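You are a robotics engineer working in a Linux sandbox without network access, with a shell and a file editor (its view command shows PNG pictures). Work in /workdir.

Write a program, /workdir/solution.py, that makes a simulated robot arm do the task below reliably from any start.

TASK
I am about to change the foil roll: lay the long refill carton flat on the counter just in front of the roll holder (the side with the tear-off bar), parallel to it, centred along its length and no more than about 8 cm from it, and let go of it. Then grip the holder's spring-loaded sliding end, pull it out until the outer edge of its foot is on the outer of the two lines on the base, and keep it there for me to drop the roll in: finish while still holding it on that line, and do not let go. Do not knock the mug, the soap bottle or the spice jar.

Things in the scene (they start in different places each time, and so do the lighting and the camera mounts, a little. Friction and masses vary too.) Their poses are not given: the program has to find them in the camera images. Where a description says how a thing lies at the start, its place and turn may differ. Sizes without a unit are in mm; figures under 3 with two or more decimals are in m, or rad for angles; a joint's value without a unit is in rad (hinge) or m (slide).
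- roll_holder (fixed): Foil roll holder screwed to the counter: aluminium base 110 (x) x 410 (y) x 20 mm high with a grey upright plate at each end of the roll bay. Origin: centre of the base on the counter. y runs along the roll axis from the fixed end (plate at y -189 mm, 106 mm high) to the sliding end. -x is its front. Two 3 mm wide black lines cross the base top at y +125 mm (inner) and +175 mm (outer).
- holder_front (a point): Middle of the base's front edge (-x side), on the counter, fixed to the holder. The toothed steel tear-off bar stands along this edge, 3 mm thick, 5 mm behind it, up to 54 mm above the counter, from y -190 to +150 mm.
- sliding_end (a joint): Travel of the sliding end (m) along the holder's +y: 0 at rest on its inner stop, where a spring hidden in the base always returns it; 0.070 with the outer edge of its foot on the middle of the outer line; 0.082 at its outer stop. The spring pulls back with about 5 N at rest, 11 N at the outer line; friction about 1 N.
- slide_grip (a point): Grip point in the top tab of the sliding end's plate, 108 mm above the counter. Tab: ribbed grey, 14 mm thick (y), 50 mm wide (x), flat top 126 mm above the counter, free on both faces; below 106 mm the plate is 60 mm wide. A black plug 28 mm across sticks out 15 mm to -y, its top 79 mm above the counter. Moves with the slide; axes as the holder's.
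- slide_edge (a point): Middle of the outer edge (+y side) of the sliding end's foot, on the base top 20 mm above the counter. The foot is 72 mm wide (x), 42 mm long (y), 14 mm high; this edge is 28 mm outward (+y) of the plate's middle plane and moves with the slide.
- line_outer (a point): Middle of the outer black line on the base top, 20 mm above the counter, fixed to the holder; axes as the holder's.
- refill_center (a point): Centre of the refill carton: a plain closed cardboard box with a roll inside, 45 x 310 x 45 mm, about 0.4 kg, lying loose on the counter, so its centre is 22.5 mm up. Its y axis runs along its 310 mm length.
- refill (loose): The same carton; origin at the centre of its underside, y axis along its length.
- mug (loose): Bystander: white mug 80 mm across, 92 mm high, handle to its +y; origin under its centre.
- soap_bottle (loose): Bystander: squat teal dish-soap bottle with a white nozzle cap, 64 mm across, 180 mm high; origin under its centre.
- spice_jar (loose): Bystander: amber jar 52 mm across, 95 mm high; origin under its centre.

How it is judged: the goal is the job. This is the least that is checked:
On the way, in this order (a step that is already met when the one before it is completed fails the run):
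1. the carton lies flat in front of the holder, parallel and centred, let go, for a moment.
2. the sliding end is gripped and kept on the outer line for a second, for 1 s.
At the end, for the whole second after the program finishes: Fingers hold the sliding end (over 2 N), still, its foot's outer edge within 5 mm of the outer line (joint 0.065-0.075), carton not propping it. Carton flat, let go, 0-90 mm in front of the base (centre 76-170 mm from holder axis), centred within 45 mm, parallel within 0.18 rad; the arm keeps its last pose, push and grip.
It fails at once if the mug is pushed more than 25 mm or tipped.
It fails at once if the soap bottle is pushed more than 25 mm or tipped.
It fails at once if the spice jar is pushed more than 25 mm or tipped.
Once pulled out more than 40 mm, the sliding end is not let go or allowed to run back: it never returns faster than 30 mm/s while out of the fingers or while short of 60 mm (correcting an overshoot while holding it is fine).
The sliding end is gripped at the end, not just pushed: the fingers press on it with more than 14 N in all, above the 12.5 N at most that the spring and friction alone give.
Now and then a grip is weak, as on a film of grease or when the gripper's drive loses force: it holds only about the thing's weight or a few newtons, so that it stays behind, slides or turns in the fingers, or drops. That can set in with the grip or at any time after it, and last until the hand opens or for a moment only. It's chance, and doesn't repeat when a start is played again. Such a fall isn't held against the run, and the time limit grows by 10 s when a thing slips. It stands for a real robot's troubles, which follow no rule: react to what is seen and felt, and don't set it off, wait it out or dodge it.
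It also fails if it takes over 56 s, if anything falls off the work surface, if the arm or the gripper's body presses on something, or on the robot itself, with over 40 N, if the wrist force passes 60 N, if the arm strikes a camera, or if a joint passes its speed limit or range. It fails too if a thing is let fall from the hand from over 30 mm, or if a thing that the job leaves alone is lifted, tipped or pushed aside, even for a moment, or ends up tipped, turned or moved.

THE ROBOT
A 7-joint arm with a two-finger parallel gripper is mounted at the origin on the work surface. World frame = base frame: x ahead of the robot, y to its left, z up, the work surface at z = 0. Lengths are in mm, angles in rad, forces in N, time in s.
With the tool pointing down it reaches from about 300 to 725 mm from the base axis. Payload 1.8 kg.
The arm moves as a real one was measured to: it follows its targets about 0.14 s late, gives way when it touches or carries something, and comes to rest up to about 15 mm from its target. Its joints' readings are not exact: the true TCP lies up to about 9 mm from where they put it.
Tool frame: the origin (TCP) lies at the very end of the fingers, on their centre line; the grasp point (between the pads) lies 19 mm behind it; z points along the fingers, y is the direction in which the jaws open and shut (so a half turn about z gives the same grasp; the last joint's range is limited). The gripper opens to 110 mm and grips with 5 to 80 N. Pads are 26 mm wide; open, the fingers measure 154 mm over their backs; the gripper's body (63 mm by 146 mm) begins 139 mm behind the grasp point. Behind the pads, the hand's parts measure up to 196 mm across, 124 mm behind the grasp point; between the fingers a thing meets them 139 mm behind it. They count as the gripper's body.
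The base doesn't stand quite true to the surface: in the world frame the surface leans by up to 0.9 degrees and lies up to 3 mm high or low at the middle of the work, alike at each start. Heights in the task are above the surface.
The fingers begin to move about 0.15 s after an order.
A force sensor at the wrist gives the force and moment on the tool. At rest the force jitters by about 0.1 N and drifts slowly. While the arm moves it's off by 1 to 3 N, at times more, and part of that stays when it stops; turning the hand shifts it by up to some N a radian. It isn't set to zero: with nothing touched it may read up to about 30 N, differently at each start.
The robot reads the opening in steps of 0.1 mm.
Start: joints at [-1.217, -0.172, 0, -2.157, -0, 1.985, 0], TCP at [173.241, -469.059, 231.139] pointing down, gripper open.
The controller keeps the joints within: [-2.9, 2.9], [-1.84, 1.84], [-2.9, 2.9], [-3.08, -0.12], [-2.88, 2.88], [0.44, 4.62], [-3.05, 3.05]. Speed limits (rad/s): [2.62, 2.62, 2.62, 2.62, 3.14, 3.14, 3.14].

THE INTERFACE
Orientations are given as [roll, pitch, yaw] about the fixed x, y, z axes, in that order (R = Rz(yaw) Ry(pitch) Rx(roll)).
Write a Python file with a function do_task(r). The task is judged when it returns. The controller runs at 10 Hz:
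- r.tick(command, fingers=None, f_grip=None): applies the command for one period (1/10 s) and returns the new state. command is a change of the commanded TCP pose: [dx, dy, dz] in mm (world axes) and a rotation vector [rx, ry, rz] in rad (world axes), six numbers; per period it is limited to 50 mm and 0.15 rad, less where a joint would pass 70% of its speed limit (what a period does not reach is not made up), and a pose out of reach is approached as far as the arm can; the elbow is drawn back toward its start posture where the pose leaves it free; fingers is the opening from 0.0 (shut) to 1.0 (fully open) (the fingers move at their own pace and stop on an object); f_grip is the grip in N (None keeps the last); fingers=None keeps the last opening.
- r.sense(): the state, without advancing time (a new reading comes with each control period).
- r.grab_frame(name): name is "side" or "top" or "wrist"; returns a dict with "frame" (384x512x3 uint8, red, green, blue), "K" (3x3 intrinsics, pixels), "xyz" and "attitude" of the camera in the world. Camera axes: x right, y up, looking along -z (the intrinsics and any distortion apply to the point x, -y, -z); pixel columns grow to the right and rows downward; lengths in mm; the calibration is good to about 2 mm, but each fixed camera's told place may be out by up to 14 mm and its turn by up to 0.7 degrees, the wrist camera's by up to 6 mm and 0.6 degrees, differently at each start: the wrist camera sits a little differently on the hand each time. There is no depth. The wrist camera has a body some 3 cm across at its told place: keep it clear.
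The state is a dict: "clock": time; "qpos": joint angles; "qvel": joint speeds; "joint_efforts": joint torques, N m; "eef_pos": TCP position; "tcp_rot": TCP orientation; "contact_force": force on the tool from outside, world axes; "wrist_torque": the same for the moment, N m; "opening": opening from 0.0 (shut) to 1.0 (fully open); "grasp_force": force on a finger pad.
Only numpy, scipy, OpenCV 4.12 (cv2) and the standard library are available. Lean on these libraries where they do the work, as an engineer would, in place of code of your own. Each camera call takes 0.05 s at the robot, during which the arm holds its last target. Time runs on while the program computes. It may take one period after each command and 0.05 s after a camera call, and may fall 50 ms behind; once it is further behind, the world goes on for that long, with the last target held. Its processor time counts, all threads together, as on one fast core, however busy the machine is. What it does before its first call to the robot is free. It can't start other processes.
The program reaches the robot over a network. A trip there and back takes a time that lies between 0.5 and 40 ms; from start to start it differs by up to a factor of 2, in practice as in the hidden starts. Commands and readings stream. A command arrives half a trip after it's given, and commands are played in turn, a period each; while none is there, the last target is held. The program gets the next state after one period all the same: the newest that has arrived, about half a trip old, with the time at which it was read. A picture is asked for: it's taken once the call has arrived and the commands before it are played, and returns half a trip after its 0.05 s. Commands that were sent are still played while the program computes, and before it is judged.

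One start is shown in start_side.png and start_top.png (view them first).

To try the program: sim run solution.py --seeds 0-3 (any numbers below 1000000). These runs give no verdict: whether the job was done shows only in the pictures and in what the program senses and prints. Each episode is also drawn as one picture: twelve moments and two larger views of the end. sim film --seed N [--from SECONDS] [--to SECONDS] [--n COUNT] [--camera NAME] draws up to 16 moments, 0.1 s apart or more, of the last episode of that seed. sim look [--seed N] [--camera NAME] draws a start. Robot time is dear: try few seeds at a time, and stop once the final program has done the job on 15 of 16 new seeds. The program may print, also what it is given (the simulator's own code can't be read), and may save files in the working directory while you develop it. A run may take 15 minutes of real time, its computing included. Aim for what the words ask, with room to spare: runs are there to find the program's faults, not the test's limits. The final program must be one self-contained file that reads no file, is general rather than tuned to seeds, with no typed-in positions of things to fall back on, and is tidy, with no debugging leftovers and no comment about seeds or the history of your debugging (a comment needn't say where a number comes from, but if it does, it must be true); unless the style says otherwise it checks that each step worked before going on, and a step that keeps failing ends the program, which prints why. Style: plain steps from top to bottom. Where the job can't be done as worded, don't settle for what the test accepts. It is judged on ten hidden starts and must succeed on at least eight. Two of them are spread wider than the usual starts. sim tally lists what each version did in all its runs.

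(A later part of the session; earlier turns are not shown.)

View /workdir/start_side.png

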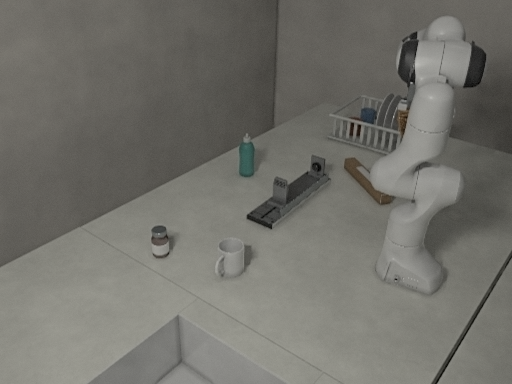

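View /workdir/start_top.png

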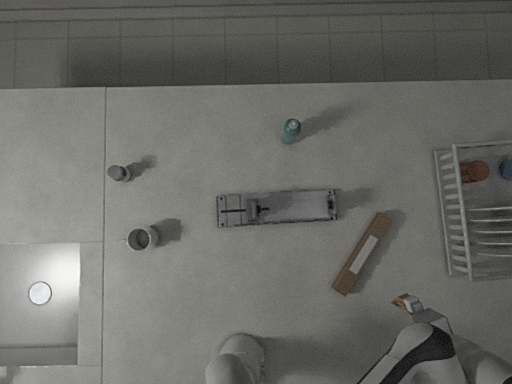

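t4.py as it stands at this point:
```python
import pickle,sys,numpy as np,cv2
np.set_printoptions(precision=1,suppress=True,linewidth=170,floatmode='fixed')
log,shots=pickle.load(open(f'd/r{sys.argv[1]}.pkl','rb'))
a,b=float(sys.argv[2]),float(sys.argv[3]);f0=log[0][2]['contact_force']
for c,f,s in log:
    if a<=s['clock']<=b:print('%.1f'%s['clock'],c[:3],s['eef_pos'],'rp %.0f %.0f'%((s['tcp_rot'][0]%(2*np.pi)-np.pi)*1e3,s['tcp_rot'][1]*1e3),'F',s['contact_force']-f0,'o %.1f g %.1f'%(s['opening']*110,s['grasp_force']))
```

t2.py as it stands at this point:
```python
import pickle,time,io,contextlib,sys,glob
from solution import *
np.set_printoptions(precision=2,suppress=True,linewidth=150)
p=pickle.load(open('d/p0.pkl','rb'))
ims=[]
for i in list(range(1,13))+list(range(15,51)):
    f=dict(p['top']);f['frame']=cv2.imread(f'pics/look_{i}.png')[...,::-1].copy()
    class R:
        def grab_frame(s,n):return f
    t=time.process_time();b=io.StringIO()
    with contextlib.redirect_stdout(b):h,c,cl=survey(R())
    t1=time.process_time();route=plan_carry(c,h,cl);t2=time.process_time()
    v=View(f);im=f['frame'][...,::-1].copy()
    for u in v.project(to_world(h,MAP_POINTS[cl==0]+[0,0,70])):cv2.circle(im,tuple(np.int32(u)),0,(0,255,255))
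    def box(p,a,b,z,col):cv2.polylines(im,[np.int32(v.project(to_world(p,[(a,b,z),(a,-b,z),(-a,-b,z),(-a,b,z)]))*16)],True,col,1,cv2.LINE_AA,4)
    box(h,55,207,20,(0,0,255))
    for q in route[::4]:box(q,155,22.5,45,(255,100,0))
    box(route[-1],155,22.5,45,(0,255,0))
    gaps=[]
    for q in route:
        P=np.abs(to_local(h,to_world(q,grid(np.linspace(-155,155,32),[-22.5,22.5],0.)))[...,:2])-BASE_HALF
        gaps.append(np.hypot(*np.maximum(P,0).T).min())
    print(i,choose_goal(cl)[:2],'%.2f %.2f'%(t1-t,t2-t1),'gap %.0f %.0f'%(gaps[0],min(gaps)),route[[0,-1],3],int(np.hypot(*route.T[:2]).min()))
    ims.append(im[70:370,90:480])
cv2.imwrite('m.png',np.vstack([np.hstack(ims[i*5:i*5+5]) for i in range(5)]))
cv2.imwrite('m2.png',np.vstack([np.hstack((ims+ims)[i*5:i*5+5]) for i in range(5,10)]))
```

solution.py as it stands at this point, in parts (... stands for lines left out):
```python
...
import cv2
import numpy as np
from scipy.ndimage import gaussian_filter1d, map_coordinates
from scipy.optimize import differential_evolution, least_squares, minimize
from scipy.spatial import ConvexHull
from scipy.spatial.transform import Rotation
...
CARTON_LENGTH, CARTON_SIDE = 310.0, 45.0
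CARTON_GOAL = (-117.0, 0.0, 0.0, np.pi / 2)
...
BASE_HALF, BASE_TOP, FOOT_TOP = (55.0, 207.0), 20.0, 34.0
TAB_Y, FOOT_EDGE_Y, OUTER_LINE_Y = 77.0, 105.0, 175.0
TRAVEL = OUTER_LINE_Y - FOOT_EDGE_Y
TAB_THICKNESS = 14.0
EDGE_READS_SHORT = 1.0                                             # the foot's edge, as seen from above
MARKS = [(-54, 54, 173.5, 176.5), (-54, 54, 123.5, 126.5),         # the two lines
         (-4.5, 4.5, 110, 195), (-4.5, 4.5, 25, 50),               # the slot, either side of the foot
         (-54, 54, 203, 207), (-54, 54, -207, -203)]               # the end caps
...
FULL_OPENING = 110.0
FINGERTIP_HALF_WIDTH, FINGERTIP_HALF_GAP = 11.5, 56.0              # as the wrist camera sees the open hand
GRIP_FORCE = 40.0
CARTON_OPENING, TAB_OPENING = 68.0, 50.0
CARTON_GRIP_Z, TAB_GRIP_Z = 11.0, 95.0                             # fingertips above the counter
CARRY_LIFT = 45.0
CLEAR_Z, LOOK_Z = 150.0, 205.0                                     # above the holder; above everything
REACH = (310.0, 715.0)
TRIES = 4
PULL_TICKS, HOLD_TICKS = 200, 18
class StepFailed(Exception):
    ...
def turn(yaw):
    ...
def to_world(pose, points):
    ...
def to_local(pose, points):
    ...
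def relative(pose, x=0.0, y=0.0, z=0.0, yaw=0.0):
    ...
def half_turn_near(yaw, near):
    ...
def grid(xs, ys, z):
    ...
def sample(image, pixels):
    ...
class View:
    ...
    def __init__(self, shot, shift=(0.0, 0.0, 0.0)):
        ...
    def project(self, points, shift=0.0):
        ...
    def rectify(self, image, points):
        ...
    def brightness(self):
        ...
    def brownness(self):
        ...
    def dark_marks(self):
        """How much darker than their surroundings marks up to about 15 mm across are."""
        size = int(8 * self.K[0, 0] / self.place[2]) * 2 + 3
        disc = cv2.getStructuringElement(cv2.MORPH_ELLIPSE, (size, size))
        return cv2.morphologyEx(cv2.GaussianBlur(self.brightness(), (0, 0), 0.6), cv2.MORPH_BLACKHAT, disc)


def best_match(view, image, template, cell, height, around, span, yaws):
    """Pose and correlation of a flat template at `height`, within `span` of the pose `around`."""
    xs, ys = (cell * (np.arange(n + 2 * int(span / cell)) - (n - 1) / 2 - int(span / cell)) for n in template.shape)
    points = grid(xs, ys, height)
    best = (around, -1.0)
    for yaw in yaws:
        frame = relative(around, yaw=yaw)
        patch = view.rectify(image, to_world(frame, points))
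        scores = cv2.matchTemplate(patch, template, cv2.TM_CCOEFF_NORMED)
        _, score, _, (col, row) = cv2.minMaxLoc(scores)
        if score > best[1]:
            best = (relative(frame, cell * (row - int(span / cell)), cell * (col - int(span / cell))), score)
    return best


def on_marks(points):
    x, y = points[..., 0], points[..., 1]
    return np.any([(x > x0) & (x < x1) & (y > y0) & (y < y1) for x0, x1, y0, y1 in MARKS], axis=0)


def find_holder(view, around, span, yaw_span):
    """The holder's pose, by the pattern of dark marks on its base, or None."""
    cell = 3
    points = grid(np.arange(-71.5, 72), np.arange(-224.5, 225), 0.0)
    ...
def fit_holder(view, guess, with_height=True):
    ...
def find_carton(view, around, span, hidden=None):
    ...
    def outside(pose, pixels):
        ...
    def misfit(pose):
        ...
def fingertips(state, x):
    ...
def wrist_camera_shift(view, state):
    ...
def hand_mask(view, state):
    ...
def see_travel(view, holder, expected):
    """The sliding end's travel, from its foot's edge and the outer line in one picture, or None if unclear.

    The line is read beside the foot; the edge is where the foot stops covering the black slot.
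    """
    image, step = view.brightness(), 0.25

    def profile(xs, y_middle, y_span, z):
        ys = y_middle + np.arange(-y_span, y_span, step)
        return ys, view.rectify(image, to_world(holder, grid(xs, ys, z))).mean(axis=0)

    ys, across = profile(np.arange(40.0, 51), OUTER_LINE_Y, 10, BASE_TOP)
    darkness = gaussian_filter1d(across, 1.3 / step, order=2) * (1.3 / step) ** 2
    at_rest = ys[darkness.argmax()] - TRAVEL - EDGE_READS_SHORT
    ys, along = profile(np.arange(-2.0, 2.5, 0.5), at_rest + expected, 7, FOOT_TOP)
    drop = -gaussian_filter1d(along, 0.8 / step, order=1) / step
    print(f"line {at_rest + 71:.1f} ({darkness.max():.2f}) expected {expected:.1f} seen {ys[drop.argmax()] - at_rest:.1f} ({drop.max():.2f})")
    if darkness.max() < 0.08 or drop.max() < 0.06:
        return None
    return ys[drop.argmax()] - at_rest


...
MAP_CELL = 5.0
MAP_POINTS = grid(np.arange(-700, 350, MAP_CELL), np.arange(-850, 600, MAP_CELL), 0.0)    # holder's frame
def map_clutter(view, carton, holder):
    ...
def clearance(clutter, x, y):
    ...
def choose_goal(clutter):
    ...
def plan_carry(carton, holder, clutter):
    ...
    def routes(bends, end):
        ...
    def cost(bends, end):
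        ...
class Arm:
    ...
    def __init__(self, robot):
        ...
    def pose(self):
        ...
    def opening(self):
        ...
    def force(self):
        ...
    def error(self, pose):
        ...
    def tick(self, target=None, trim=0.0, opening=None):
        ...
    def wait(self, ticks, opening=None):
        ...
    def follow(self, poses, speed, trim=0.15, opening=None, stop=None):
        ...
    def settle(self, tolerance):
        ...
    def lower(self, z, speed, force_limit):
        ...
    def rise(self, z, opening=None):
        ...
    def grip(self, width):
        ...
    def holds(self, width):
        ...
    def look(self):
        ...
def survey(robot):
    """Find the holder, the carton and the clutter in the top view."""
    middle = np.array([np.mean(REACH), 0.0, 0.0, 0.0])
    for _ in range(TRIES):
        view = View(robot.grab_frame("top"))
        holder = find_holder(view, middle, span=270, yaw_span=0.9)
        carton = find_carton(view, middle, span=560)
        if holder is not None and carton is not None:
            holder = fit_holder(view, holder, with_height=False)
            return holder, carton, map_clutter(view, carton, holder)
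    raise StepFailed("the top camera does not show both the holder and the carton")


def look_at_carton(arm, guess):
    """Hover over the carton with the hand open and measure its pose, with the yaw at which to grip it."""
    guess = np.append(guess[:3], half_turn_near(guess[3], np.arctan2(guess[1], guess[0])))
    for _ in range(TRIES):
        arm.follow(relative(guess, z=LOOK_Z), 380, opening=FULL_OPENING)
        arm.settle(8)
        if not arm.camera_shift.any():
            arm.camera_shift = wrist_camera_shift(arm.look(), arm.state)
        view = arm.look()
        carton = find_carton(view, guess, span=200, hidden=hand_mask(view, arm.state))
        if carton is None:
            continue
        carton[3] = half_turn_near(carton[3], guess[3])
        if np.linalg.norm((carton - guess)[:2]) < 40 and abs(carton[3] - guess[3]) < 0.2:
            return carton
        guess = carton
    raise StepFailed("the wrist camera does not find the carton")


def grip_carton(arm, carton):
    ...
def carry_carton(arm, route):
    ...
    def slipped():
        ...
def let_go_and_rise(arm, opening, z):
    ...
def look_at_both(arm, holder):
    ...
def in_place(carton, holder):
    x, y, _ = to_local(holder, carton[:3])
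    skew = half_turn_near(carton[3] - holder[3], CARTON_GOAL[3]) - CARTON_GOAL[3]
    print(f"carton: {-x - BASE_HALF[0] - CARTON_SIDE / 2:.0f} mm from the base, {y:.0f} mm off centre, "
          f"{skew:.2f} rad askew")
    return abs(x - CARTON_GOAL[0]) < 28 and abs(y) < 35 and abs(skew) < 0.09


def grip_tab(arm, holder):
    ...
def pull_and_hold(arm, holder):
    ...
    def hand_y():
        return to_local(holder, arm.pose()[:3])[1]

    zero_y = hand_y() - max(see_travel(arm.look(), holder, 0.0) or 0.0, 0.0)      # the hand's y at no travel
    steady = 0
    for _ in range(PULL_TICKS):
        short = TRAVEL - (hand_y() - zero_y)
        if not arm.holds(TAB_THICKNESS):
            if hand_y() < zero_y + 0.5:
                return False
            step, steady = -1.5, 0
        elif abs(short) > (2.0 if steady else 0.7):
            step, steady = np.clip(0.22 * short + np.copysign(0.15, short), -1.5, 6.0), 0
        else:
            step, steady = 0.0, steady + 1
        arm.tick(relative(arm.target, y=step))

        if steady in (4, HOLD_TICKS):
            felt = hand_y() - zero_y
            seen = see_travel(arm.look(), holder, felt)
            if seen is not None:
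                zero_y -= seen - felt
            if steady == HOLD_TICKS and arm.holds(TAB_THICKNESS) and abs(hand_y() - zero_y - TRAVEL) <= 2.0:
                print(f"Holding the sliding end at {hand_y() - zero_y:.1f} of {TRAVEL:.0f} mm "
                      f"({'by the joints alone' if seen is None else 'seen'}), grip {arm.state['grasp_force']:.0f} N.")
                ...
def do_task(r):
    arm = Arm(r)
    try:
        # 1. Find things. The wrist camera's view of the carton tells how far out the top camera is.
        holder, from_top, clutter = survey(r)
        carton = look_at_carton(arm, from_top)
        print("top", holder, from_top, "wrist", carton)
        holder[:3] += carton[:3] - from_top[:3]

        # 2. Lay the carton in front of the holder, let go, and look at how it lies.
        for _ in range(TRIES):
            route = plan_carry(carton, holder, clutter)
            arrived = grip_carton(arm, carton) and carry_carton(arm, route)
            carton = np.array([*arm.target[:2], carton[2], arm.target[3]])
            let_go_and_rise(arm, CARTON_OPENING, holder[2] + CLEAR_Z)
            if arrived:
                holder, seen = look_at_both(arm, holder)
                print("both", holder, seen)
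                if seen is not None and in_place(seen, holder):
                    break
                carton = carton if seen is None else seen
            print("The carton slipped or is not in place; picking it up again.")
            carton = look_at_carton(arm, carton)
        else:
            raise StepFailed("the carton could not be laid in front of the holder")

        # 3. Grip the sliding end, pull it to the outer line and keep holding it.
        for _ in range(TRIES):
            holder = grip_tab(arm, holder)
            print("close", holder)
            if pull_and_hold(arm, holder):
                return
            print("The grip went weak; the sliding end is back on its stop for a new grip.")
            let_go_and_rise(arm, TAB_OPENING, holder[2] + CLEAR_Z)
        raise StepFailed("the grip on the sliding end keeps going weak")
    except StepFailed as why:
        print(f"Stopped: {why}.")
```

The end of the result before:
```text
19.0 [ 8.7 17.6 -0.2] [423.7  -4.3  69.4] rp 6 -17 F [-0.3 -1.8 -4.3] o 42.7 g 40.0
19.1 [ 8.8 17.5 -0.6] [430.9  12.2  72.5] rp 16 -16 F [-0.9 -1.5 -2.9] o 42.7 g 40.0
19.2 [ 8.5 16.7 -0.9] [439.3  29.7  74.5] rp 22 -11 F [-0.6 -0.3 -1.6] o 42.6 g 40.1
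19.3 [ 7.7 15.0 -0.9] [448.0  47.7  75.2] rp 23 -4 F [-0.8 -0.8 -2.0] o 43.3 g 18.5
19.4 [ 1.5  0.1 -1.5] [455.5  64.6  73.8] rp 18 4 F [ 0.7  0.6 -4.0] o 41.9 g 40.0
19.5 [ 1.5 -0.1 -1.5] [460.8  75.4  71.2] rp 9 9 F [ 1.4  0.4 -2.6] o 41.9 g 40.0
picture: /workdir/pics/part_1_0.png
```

```bash
cd /workdir; python - <<'E'
import re
s=open('solution.py').read()
def cut(a,b,new):
    global s
    i=s.index(a);j=s.index(b,i) if b else len(s);s=s[:i]+new+s[j:]
def rep(a,b):
    global s
    assert a in s,a
    s=s.replace(a,b)
cut("def best_match","def on_marks",'''def best_match(view, image, template, cell, height, around, span, yaws):
    """Pose and correlation of a flat template at `height`, within `span` of `around` and about within reach."""
    cells = int(span / cell)
    xs, ys = (cell * (np.arange(size + 2 * cells) - (size - 1) / 2 - cells) for size in template.shape)
    points = grid(xs, ys, height)
    offsets = cell * np.arange(-cells, cells + 1.0)
    best = (around, -1.0)
    for yaw in yaws:
        frame = relative(around, yaw=yaw)
        scores = cv2.matchTemplate(view.rectify(image, to_world(frame, points)), template, cv2.TM_CCOEFF_NORMED)
        robot = to_local(frame, np.zeros(3))
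        reachable = (offsets[:, None] - robot[0]) ** 2 + (offsets - robot[1]) ** 2 < (REACH[1] + 100) ** 2
        _, score, _, (col, row) = cv2.minMaxLoc(np.where(reachable, scores, -1))
        if score > best[1]:
            best = (relative(frame, offsets[row], offsets[col]), score)
    return best


''')
rep("span=270","span=320");rep("span=560","span=630")
rep("    guess = np.append(guess[:3], half_turn_near(guess[3], np.arctan2(guess[1], guess[0])))\n","")
rep("measure its pose, with the yaw at which to grip it.","measure its pose, with the yaw nearest the guess's.")
rep('''            return holder, carton, map_clutter''','''            carton[3] = half_turn_near(carton[3], np.arctan2(carton[1], carton[0]))     # easy on the last joint
            return holder, carton, map_clutter''')
rep('''                if seen is not None and in_place(seen, holder):
                    break
                carton = carton if seen is None else seen
''','''                if seen is not None:
                    if in_place(seen, holder):
                        break
                    carton = np.append(seen[:3], half_turn_near(seen[3], carton[3]))
''')
rep('''            if hand_y() < zero_y + 0.5:
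                return False
            step, steady = -1.5, 0
''','''            if hand_y() < zero_y + 3:
                arm.follow(relative(arm.target, y=-7), 20, trim=0)
                return False
            step, steady = -2.0, 0
''')
rep("OUTER_LINE_Y, 10, BASE_TOP","OUTER_LINE_Y, 8, BASE_TOP");rep("at_rest + expected, 7,","at_rest + expected, 5,")
s=re.sub(r' *print\((f"holder match|f"carton match|"tips"|f"line |"top"|"both"|"close").*\n','',s)
rep('f"carton: {','f"The carton lies {');rep('rad askew")','rad askew.")')
rep('''    print("The carton slipped or is not in place; picking it up again.")''','''    print("The carton is not in place; picking it up again." if arrived else
                  "The carton was not held firmly; picking it up again.")''')
open('solution.py','w').write(s)
w=open('wrapf.txt').read()
w=w.replace("S['n']==28","S['n']==999").replace("S['n']==18","S['n']==38")
open('wrapf.txt','w').write(w)
E
sed -i 's/print(i,choose_goal(cl)\[:2\],/print(i,choose_goal(cl)[:2],h,c,/' t2.py
OMP_NUM_THREADS=1 OPENBLAS_NUM_THREADS=1 python t2.py; cat solution.py wrapf.txt > dev.py; sim run dev.py --seeds 8
```

```text
1 [-117.    0.] [598.38  78.06   0.    -0.3 ] [ 491.34 -227.88   -0.67    0.22] 0.88 0.05 gap 46 39 [ 0.22 -1.87] 420
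2 [-117.    0.] [704.57  48.31   0.     0.28] [ 473.78 -449.     -1.     -2.18] 0.89 0.04 gap 212 39 [-2.18 -1.29] 582
3 [-117.    0.] [512.35  69.53   0.    -0.28] [ 455.12 -255.66   -1.63   -0.32] 0.80 0.05 gap 95 39 [-0.32 -1.85] 345
4 [-117.    0.] [625.34  38.27   0.     0.01] [ 453.39 -343.64   -1.99    0.08] 0.88 0.05 gap 139 39 [ 0.08 -1.56] 500
5 [-117.    0.] [586.09 -88.06   0.    -0.28] [ 481.91 -405.12   -2.14   -0.43] 0.92 0.06 gap 96 39 [-0.43 -1.85] 459
6 [-117.    0.] [514.9   84.11   0.    -0.13] [ 385.64 -295.11   -1.69   -0.97] 0.83 0.05 gap 120 39 [-0.97 -1.7 ] 372
7 [-117.    0.] [643.67  50.58   0.    -0.09] [ 586.68 -358.94   -1.8     0.66] 0.88 0.04 gap 87 39 [0.66 1.48] 496
8 [-117.    0.] [646.48  75.7    0.    -0.2 ] [ 452.22 -273.89   -1.11   -1.98] 0.84 0.05 gap 30 30 [-1.98 -1.77] 466
9 [-117.    0.] [618.04  51.33   0.     0.13] [ 441.61 -405.34   -1.41   -0.84] 0.87 0.04 gap 251 39 [-0.84 -1.44] 502
10 [-117.    0.] [692.66  81.23   0.     0.18] [ 619.5  -259.07   -0.77    0.45] 0.82 0.06 gap 52 39 [ 0.45 -1.39] 579
11 [-117.    0.] [619.42   7.62   0.    -0.25] [ 461.89 -440.5    -1.16    0.77] 0.89 0.05 gap 122 38 [0.77 1.32] 459
12 [-117.    0.] [ 648.45 -114.72    0.     -0.28] [ 469.69 -426.43   -1.53   -1.48] 0.91 0.05 gap 57 39 [-1.48 -1.86] 530
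15 [-117.    0.] [619.77 120.03   0.    -0.22] [ 566.12 -358.82   -0.99   -0.86] 0.82 0.04 gap 161 39 [-0.86 -1.79] 461
16 [-117.    0.] [567.52  42.35   0.    -0.15] [ 511.48 -235.59   -2.18    0.17] 0.79 0.05 gap 28 28 [ 0.17 -1.72] 419
17 [-117.    0.] [ 560.81 -128.35    0.      0.18] [ 395.14 -445.77   -1.02   -0.89] 0.82 0.06 gap 159 39 [-0.89 -1.39] 470
18 [-117.    0.] [643.68 -48.4    0.    -0.3 ] [ 565.39 -365.46   -1.05   -0.8 ] 0.84 0.06 gap 46 39 [-0.8  -1.87] 499
19 [-117.    0.] [568.87   8.33   0.    -0.08] [ 403.71 -480.34   -1.61   -1.31] 0.85 0.04 gap 172 39 [-1.31 -1.65] 445
20 [-117.    0.] [602.97  20.39   0.    -0.11] [ 533.17 -433.35   -1.05   -1.73] 0.85 0.04 gap 96 39 [-1.73 -1.68] 473
21 [-117.    0.] [639.28  11.85   0.    -0.29] [ 459.19 -418.82   -2.21    0.25] 0.83 0.04 gap 159 38 [0.25 1.28] 440
22 [-117.    0.] [595.18 -39.16   0.    -0.28] [ 522.33 -345.36   -2.13   -0.1 ] 0.86 0.04 gap 76 39 [-0.1  -1.85] 448
23 [-117.    0.] [621.89  48.36   0.     0.  ] [ 542.01 -373.8    -1.85    0.2 ] 0.83 0.05 gap 163 39 [ 0.2  -1.57] 495
24 [-117.    0.] [535.31  78.38   0.    -0.24] [ 486.8  -269.22   -1.54    0.58] 0.90 0.05 gap 61 39 [ 0.58 -1.82] 366
25 [-117.    0.] [676.63  -5.09   0.     0.09] [ 464.25 -284.62   -1.17    0.51] 0.86 0.04 gap 33 33 [0.51 1.66] 503
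26 [-117.    0.] [652.44 -33.54   0.    -0.27] [ 591.68 -410.09   -1.42    0.62] 0.78 0.05 gap 75 39 [0.62 1.31] 504
27 [-117.    0.] [681.44 -19.46   0.    -0.03] [ 372.98 -348.45   -0.04   -1.96] 0.88 0.04 gap 167 39 [-1.96 -1.6 ] 505
28 [-117.    0.] [641.23 -27.69   0.    -0.06] [ 496.98 -379.54   -1.35    0.76] 0.86 0.05 gap 24 24 [0.76 1.51] 518
29 [-117.    0.] [ 630.17 -108.98    0.      0.1 ] [ 440.39 -324.04   -0.93   -1.83] 0.78 0.05 gap 79 39 [-1.83 -1.48] 527
30 [-117.    0.] [ 715.74 -117.41    0.     -0.13] [ 562.95 -470.23   -1.7    -0.95] 0.87 0.04 gap 126 40 [-0.95 -1.7 ] 608
31 [-105.  -24.] [567.44 131.25   0.    -0.3 ] [ 328.95 -353.87   -1.98    0.11] 0.84 0.03 gap 244 27 [0.11 1.27] 346
32 [-117.    0.] [641.48  31.03   0.    -0.13] [ 516.53 -338.17   -1.75    0.89] 0.77 0.04 gap 32 32 [0.89 1.44] 498
33 [-117.    0.] [538.52 -20.52   0.     0.08] [ 415.84 -265.23   -2.34   -0.55] 0.80 0.05 gap 50 39 [-0.55 -1.5 ] 422
34 [-117.    0.] [661.94  46.17   0.    -0.05] [ 521.99 -287.43   -1.34    0.51] 0.85 0.05 gap 32 32 [0.51 1.52] 489
35 [-117.    0.] [548.78 -27.49   0.    -0.1 ] [ 450.71 -452.85   -1.31   -2.26] 0.84 0.05 gap 84 38 [-2.26 -1.67] 429
36 [-117.    0.] [567.06  -1.4    0.    -0.18] [ 441.02 -472.73   -0.31   -1.33] 0.84 0.04 gap 132 39 [-1.33 -1.75] 432
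37 [-117.    0.] [647.65  49.6    0.     0.07] [ 434.67 -301.2    -0.96    0.33] 0.83 0.05 gap 76 39 [0.33 1.64] 473
38 [-117.    0.] [691.46 -86.18   0.     0.27] [ 530.14 -496.75   -1.26    0.11] 0.79 0.04 gap 157 39 [ 0.11 -1.3 ] 590
39 [-117.    0.] [497.92 -97.12   0.    -0.08] [ 453.3  -387.32   -2.29   -0.31] 0.80 0.05 gap 54 39 [-0.31 -1.65] 391
40 [-117.    0.] [571.54  63.11   0.     0.13] [ 344.95 -333.52   -0.71    0.47] 0.86 0.04 gap 118 39 [0.47 1.7 ] 415
41 [-117.    0.] [661.97 -95.14   0.     0.05] [ 456.06 -415.44   -2.73    0.2 ] 0.86 0.05 gap 59 39 [0.2  1.62] 535
42 [-117.    0.] [698.21 -93.08   0.    -0.12] [ 564.6  -287.07   -0.61   -1.39] 0.87 0.05 gap 29 29 [-1.39 -1.69] 584
43 [-117.    0.] [553.14  24.95   0.    -0.26] [ 471.71 -393.6    -1.58   -0.98] 0.81 0.05 gap 101 39 [-0.98 -1.83] 401
44 [-117.    0.] [607.7  -13.77   0.     0.18] [ 498.24 -348.36   -0.98   -0.62] 0.79 0.05 gap 130 39 [-0.62 -1.39] 493
45 [-117.    0.] [701.1  110.06   0.     0.07] [ 517.85 -403.53   -2.38   -0.06] 0.82 0.03 gap 288 39 [-0.06 -1.5 ] 579
46 [-117.    0.] [ 626.09 -170.52    0.      0.18] [ 400.6  -455.34   -1.71   -1.52] 0.85 0.05 gap 175 39 [-1.52 -1.39] 545
47 [-117.    0.] [605.71  24.88   0.     0.3 ] [ 404.95 -248.66   -1.56   -1.3 ] 0.84 0.04 gap 190 39 [-1.3  -1.27] 475
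48 [-117.    0.] [677.19 -97.2    0.     0.18] [ 540.44 -406.46   -2.13   -0.71] 0.83 0.05 gap 129 39 [-0.71 -1.39] 574
49 [-117.    0.] [690.95  33.38   0.     0.07] [ 591.23 -424.37   -2.2     0.23] 0.82 0.04 gap 195 39 [ 0.23 -1.5 ] 572
50 [-117.    0.] [649.15 -54.63   0.    -0.22] [ 453.13 -519.64   -0.95   -2.31] 0.76 0.04 gap 144 37 [-2.31 -1.79] 515
seed 8: ran (39.24 s, 0.81 s of it while the program computed)
  peaks (forces smoothed over 0.04 s; joint_speed as a share of its limit): {'wrist_N': 12.06, 'joint_speed': 0.38}
  printed:
    The carton lies 37 mm from the base, 2 mm off centre, -0.00 rad askew.
    inject weak 24.3667
    The grip went weak; the sliding end is back on its stop for a new grip.
    Holding the sliding end at 69.5 of 70 mm (seen), grip 40 N.
    tag 87319
seed 8 drawn, picture: /workdir/pics/film_14_8.png
1 run
```

```bash
cd /workdir; python t4.py 87319 24.2 31.5 | awk 'NR%2==0'; sim run solution.py --seeds 100-107
```

```text
24.4 [0.0 0.0 0.0] [584.4 194.5 102.5] rp -38 -13 F [  3.8 -11.1   1.4] o 12.5 g 40.6
24.6 [ 0.3 -2.0  0.0] [584.0 197.1 102.1] rp -38 -13 F [ 4.0 -9.2  0.7] o 26.6 g 5.0
24.8 [ 0.3 -2.0  0.0] [584.3 196.0 102.0] rp -39 -13 F [  2.4 -10.1   2.1] o 25.1 g 5.0
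25.0 [ 0.3 -2.0  0.0] [585.1 191.9 102.1] rp -41 -11 F [ 2.7 -9.6  3.3] o 18.0 g 4.9
25.2 [ 0.3 -2.0  0.0] [585.7 188.7 102.1] rp -43 -10 F [ 1.9 -9.4  3.8] o 14.4 g 4.9
25.4 [ 0.3 -2.0  0.0] [586.2 186.0 102.0] rp -44 -10 F [ 1.7 -9.5  4.6] o 14.5 g 4.9
25.6 [ 0.3 -2.0  0.0] [586.7 183.2 102.0] rp -45 -9 F [ 1.1 -9.3  4.8] o 14.5 g 4.9
25.8 [ 0.3 -2.0  0.0] [587.2 180.4 101.9] rp -47 -8 F [ 0.9 -8.9  5.1] o 14.5 g 4.9
26.0 [ 0.3 -2.0  0.0] [587.8 177.5 101.9] rp -48 -7 F [ 0.3 -8.6  6.0] o 14.5 g 4.9
26.2 [ 0.3 -2.0  0.0] [588.3 174.5 101.9] rp -50 -6 F [-0.1 -8.2  5.8] o 14.5 g 4.9
26.4 [ 0.3 -2.0  0.0] [588.9 171.5 101.8] rp -51 -5 F [ 0.2 -7.9  5.2] o 14.5 g 4.9
26.6 [ 0.3 -2.0  0.0] [589.5 168.1 101.8] rp -52 -4 F [-0.5 -7.4  5.2] o 14.5 g 4.9
26.8 [ 0.3 -2.0  0.0] [590.1 164.7 101.8] rp -52 -3 F [-0.9 -7.6  5.4] o 14.5 g 4.9
27.0 [ 0.3 -2.0  0.0] [590.7 161.4 101.8] rp -53 -2 F [-1.2 -7.6  5.0] o 14.5 g 4.9
27.2 [ 0.3 -2.0  0.0] [591.3 158.0 101.8] rp -53 -1 F [-0.8 -7.1  5.4] o 14.5 g 4.9
27.4 [ 0.3 -2.0  0.0] [591.9 154.7 101.8] rp -53 0 F [-1.1 -6.7  5.4] o 14.4 g 4.9
27.6 [ 0.3 -2.0  0.0] [592.5 151.4 101.8] rp -54 1 F [-1.6 -6.7  5.1] o 14.4 g 4.9
27.8 [ 0.3 -2.0  0.0] [593.1 148.0 101.8] rp -54 2 F [-2.0 -6.0  4.8] o 14.4 g 4.9
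28.0 [ 0.3 -2.0  0.0] [593.7 144.7 101.8] rp -54 3 F [-2.1 -6.2  5.1] o 14.4 g 4.9
28.2 [ 0.3 -2.0  0.0] [594.3 141.3 101.8] rp -54 4 F [-1.6 -6.0  5.1] o 14.4 g 4.9
28.4 [ 0.3 -2.0  0.0] [594.9 137.9 101.8] rp -54 4 F [-1.7 -5.4  4.2] o 14.4 g 4.9
28.6 [ 0.3 -2.0  0.0] [595.5 134.6 101.8] rp -54 4 F [-1.5 -5.4  4.3] o 14.4 g 4.9
28.8 [ 0.3 -2.0  0.0] [596.1 131.2 101.8] rp -54 5 F [-1.5 -4.8  4.5] o 14.4 g 4.9
29.0 [ 0.3 -2.0  0.0] [596.6 127.9 101.8] rp -54 5 F [-1.5 -4.1  5.0] o 14.4 g 4.9
29.2 [ 0.2 -1.3  0.0] [596.9 126.0 101.8] rp -52 6 F [-1.4 -3.6  4.2] o 14.3 g 4.9
29.4 [ 0.3 -1.7  0.0] [596.9 125.9 101.8] rp -50 6 F [-1.5 -2.9  4.0] o 14.3 g 4.9
29.6 [ 0.1 -0.5  0.0] [596.9 125.9 101.8] rp -46 6 F [-1.1 -1.7  4.0] o 14.2 g 4.9
29.8 [0.0 0.0 0.0] [597.1 125.9 101.9] rp -42 7 F [ 1.3 -0.2 -0.4] o 17.4 g 0.0
30.0 [0.0 0.0 0.0] [598.7 127.9 100.7] rp -39 -2 F [ 1.1  0.1 -0.0] o 49.3 g 0.0
30.2 [-0.5  0.9  2.9] [598.5 128.4 100.2] rp -39 -2 F [ 1.1 -0.2  0.4] o 50.0 g 0.0
30.4 [-0.5  0.8 11.3] [598.5 130.2 101.6] rp -33 -4 F [ 0.7 -0.2 -0.5] o 50.0 g 0.0
30.6 [-0.5  0.4 11.9] [597.9 132.1 117.2] rp -24 -6 F [ 1.8 -0.9 -1.8] o 50.0 g 0.0
30.8 [-0.4  0.3  3.6] [597.1 133.0 144.2] rp -15 -9 F [ 2.1 -0.0 -0.6] o 50.0 g 0.0
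31.0 [ 0.4 -3.8  0.2] [596.3 132.4 157.1] rp -9 -11 F [1.0 0.6 0.7] o 50.0 g 0.0
31.2 [-0.1  0.3 -0.1] [595.7 127.3 157.0] rp -6 -6 F [ 1.7  0.2 -0.2] o 50.0 g 0.0
31.4 [ 0.2  0.2 -0.0] [595.0 124.9 156.6] rp -3 -3 F [ 1.6 -0.1  0.1] o 50.0 g 0.0
seed 100: ran (27.03 s, 0.91 s of it while the program computed)
  peaks (forces smoothed over 0.04 s; joint_speed as a share of its limit): {'wrist_N': 12.36, 'joint_speed': 0.36}
  printed:
    The carton lies 39 mm from the base, 6 mm off centre, 0.00 rad askew.
    Holding the sliding end at 69.2 of 70 mm (seen), grip 40 N.
seed 101: ran (29.03 s, 0.9 s of it while the program computed)
  peaks (forces smoothed over 0.04 s; joint_speed as a share of its limit): {'wrist_N': 11.89, 'joint_speed': 0.38}
  printed:
    The carton lies 39 mm from the base, -8 mm off centre, 0.00 rad askew.
    Holding the sliding end at 68.3 of 70 mm (seen), grip 41 N.
seed 102: ran (29.82 s, 0.91 s of it while the program computed)
  peaks (forces smoothed over 0.04 s; joint_speed as a share of its limit): {'wrist_N': 12.15, 'joint_speed': 0.39}
  printed:
    The carton lies 38 mm from the base, 1 mm off centre, 0.00 rad askew.
    Holding the sliding end at 68.2 of 70 mm (seen), grip 40 N.
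seed 103: ran (24.96 s, 0.9 s of it while the program computed)
  peaks (forces smoothed over 0.04 s; joint_speed as a share of its limit): {'wrist_N': 13.01, 'joint_speed': 0.38}
  printed:
    The carton lies 50 mm from the base, -1 mm off centre, -0.00 rad askew.
    Holding the sliding end at 69.5 of 70 mm (seen), grip 41 N.
seed 104: ran (27.43 s, 0.88 s of it while the program computed)
  peaks (forces smoothed over 0.04 s; joint_speed as a share of its limit): {'wrist_N': 12.29, 'joint_speed': 0.37}
  printed:
    The carton lies 41 mm from the base, -7 mm off centre, 0.00 rad askew.
    Holding the sliding end at 69.2 of 70 mm (seen), grip 40 N.
seed 105: ran (29.86 s, 0.94 s of it while the program computed)
  peaks (forces smoothed over 0.04 s; joint_speed as a share of its limit): {'wrist_N': 12.24, 'joint_speed': 0.38}
  printed:
    The carton lies 34 mm from the base, -9 mm off centre, -0.02 rad askew.
    Holding the sliding end at 70.5 of 70 mm (seen), grip 40 N.
seed 106: ran (27.06 s, 0.84 s of it while the program computed)
  peaks (forces smoothed over 0.04 s; joint_speed as a share of its limit): {'wrist_N': 11.95, 'joint_speed': 0.38}
  printed:
    The carton lies 32 mm from the base, -5 mm off centre, -0.00 rad askew.
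    Holding the sliding end at 69.2 of 70 mm (seen), grip 41 N.
seed 107: ran (27.51 s, 0.95 s of it while the program computed)
  peaks (forces smoothed over 0.04 s; joint_speed as a share of its limit): {'wrist_N': 12.15, 'joint_speed': 0.38}
  printed:
    The carton lies 35 mm from the base, -2 mm off centre, -0.00 rad askew.
    Holding the sliding end at 70.1 of 70 mm (seen), grip 41 N.
seed 100 drawn, picture: /workdir/pics/film_22_100.png
seed 101 drawn, picture: /workdir/pics/film_22_101.png
seed 102 drawn, picture: /workdir/pics/film_22_102.png
seed 103 drawn, picture: /workdir/pics/film_22_103.png
seed 104 drawn, picture: /workdir/pics/film_22_104.png
seed 105 drawn, picture: /workdir/pics/film_22_105.png
seed 106 drawn, picture: /workdir/pics/film_22_106.png
seed 107 drawn, picture: /workdir/pics/film_22_107.png
8 run
```

```bash
cd /workdir; python -c "
import cv2,numpy as np
im=[cv2.imread(f'pics/film_22_{s}.png') for s in range(100,108)]
t=[np.hstack([cv2.resize(i[805:955,170:340],(453,400),interpolation=cv2.INTER_CUBIC),i[715:1115,650:1150]]) for i in im]
cv2.imwrite('m.png',np.vstack([np.hstack(t[i*2:i*2+2]) for i in range(4)]))"
```

View /workdir/m.png

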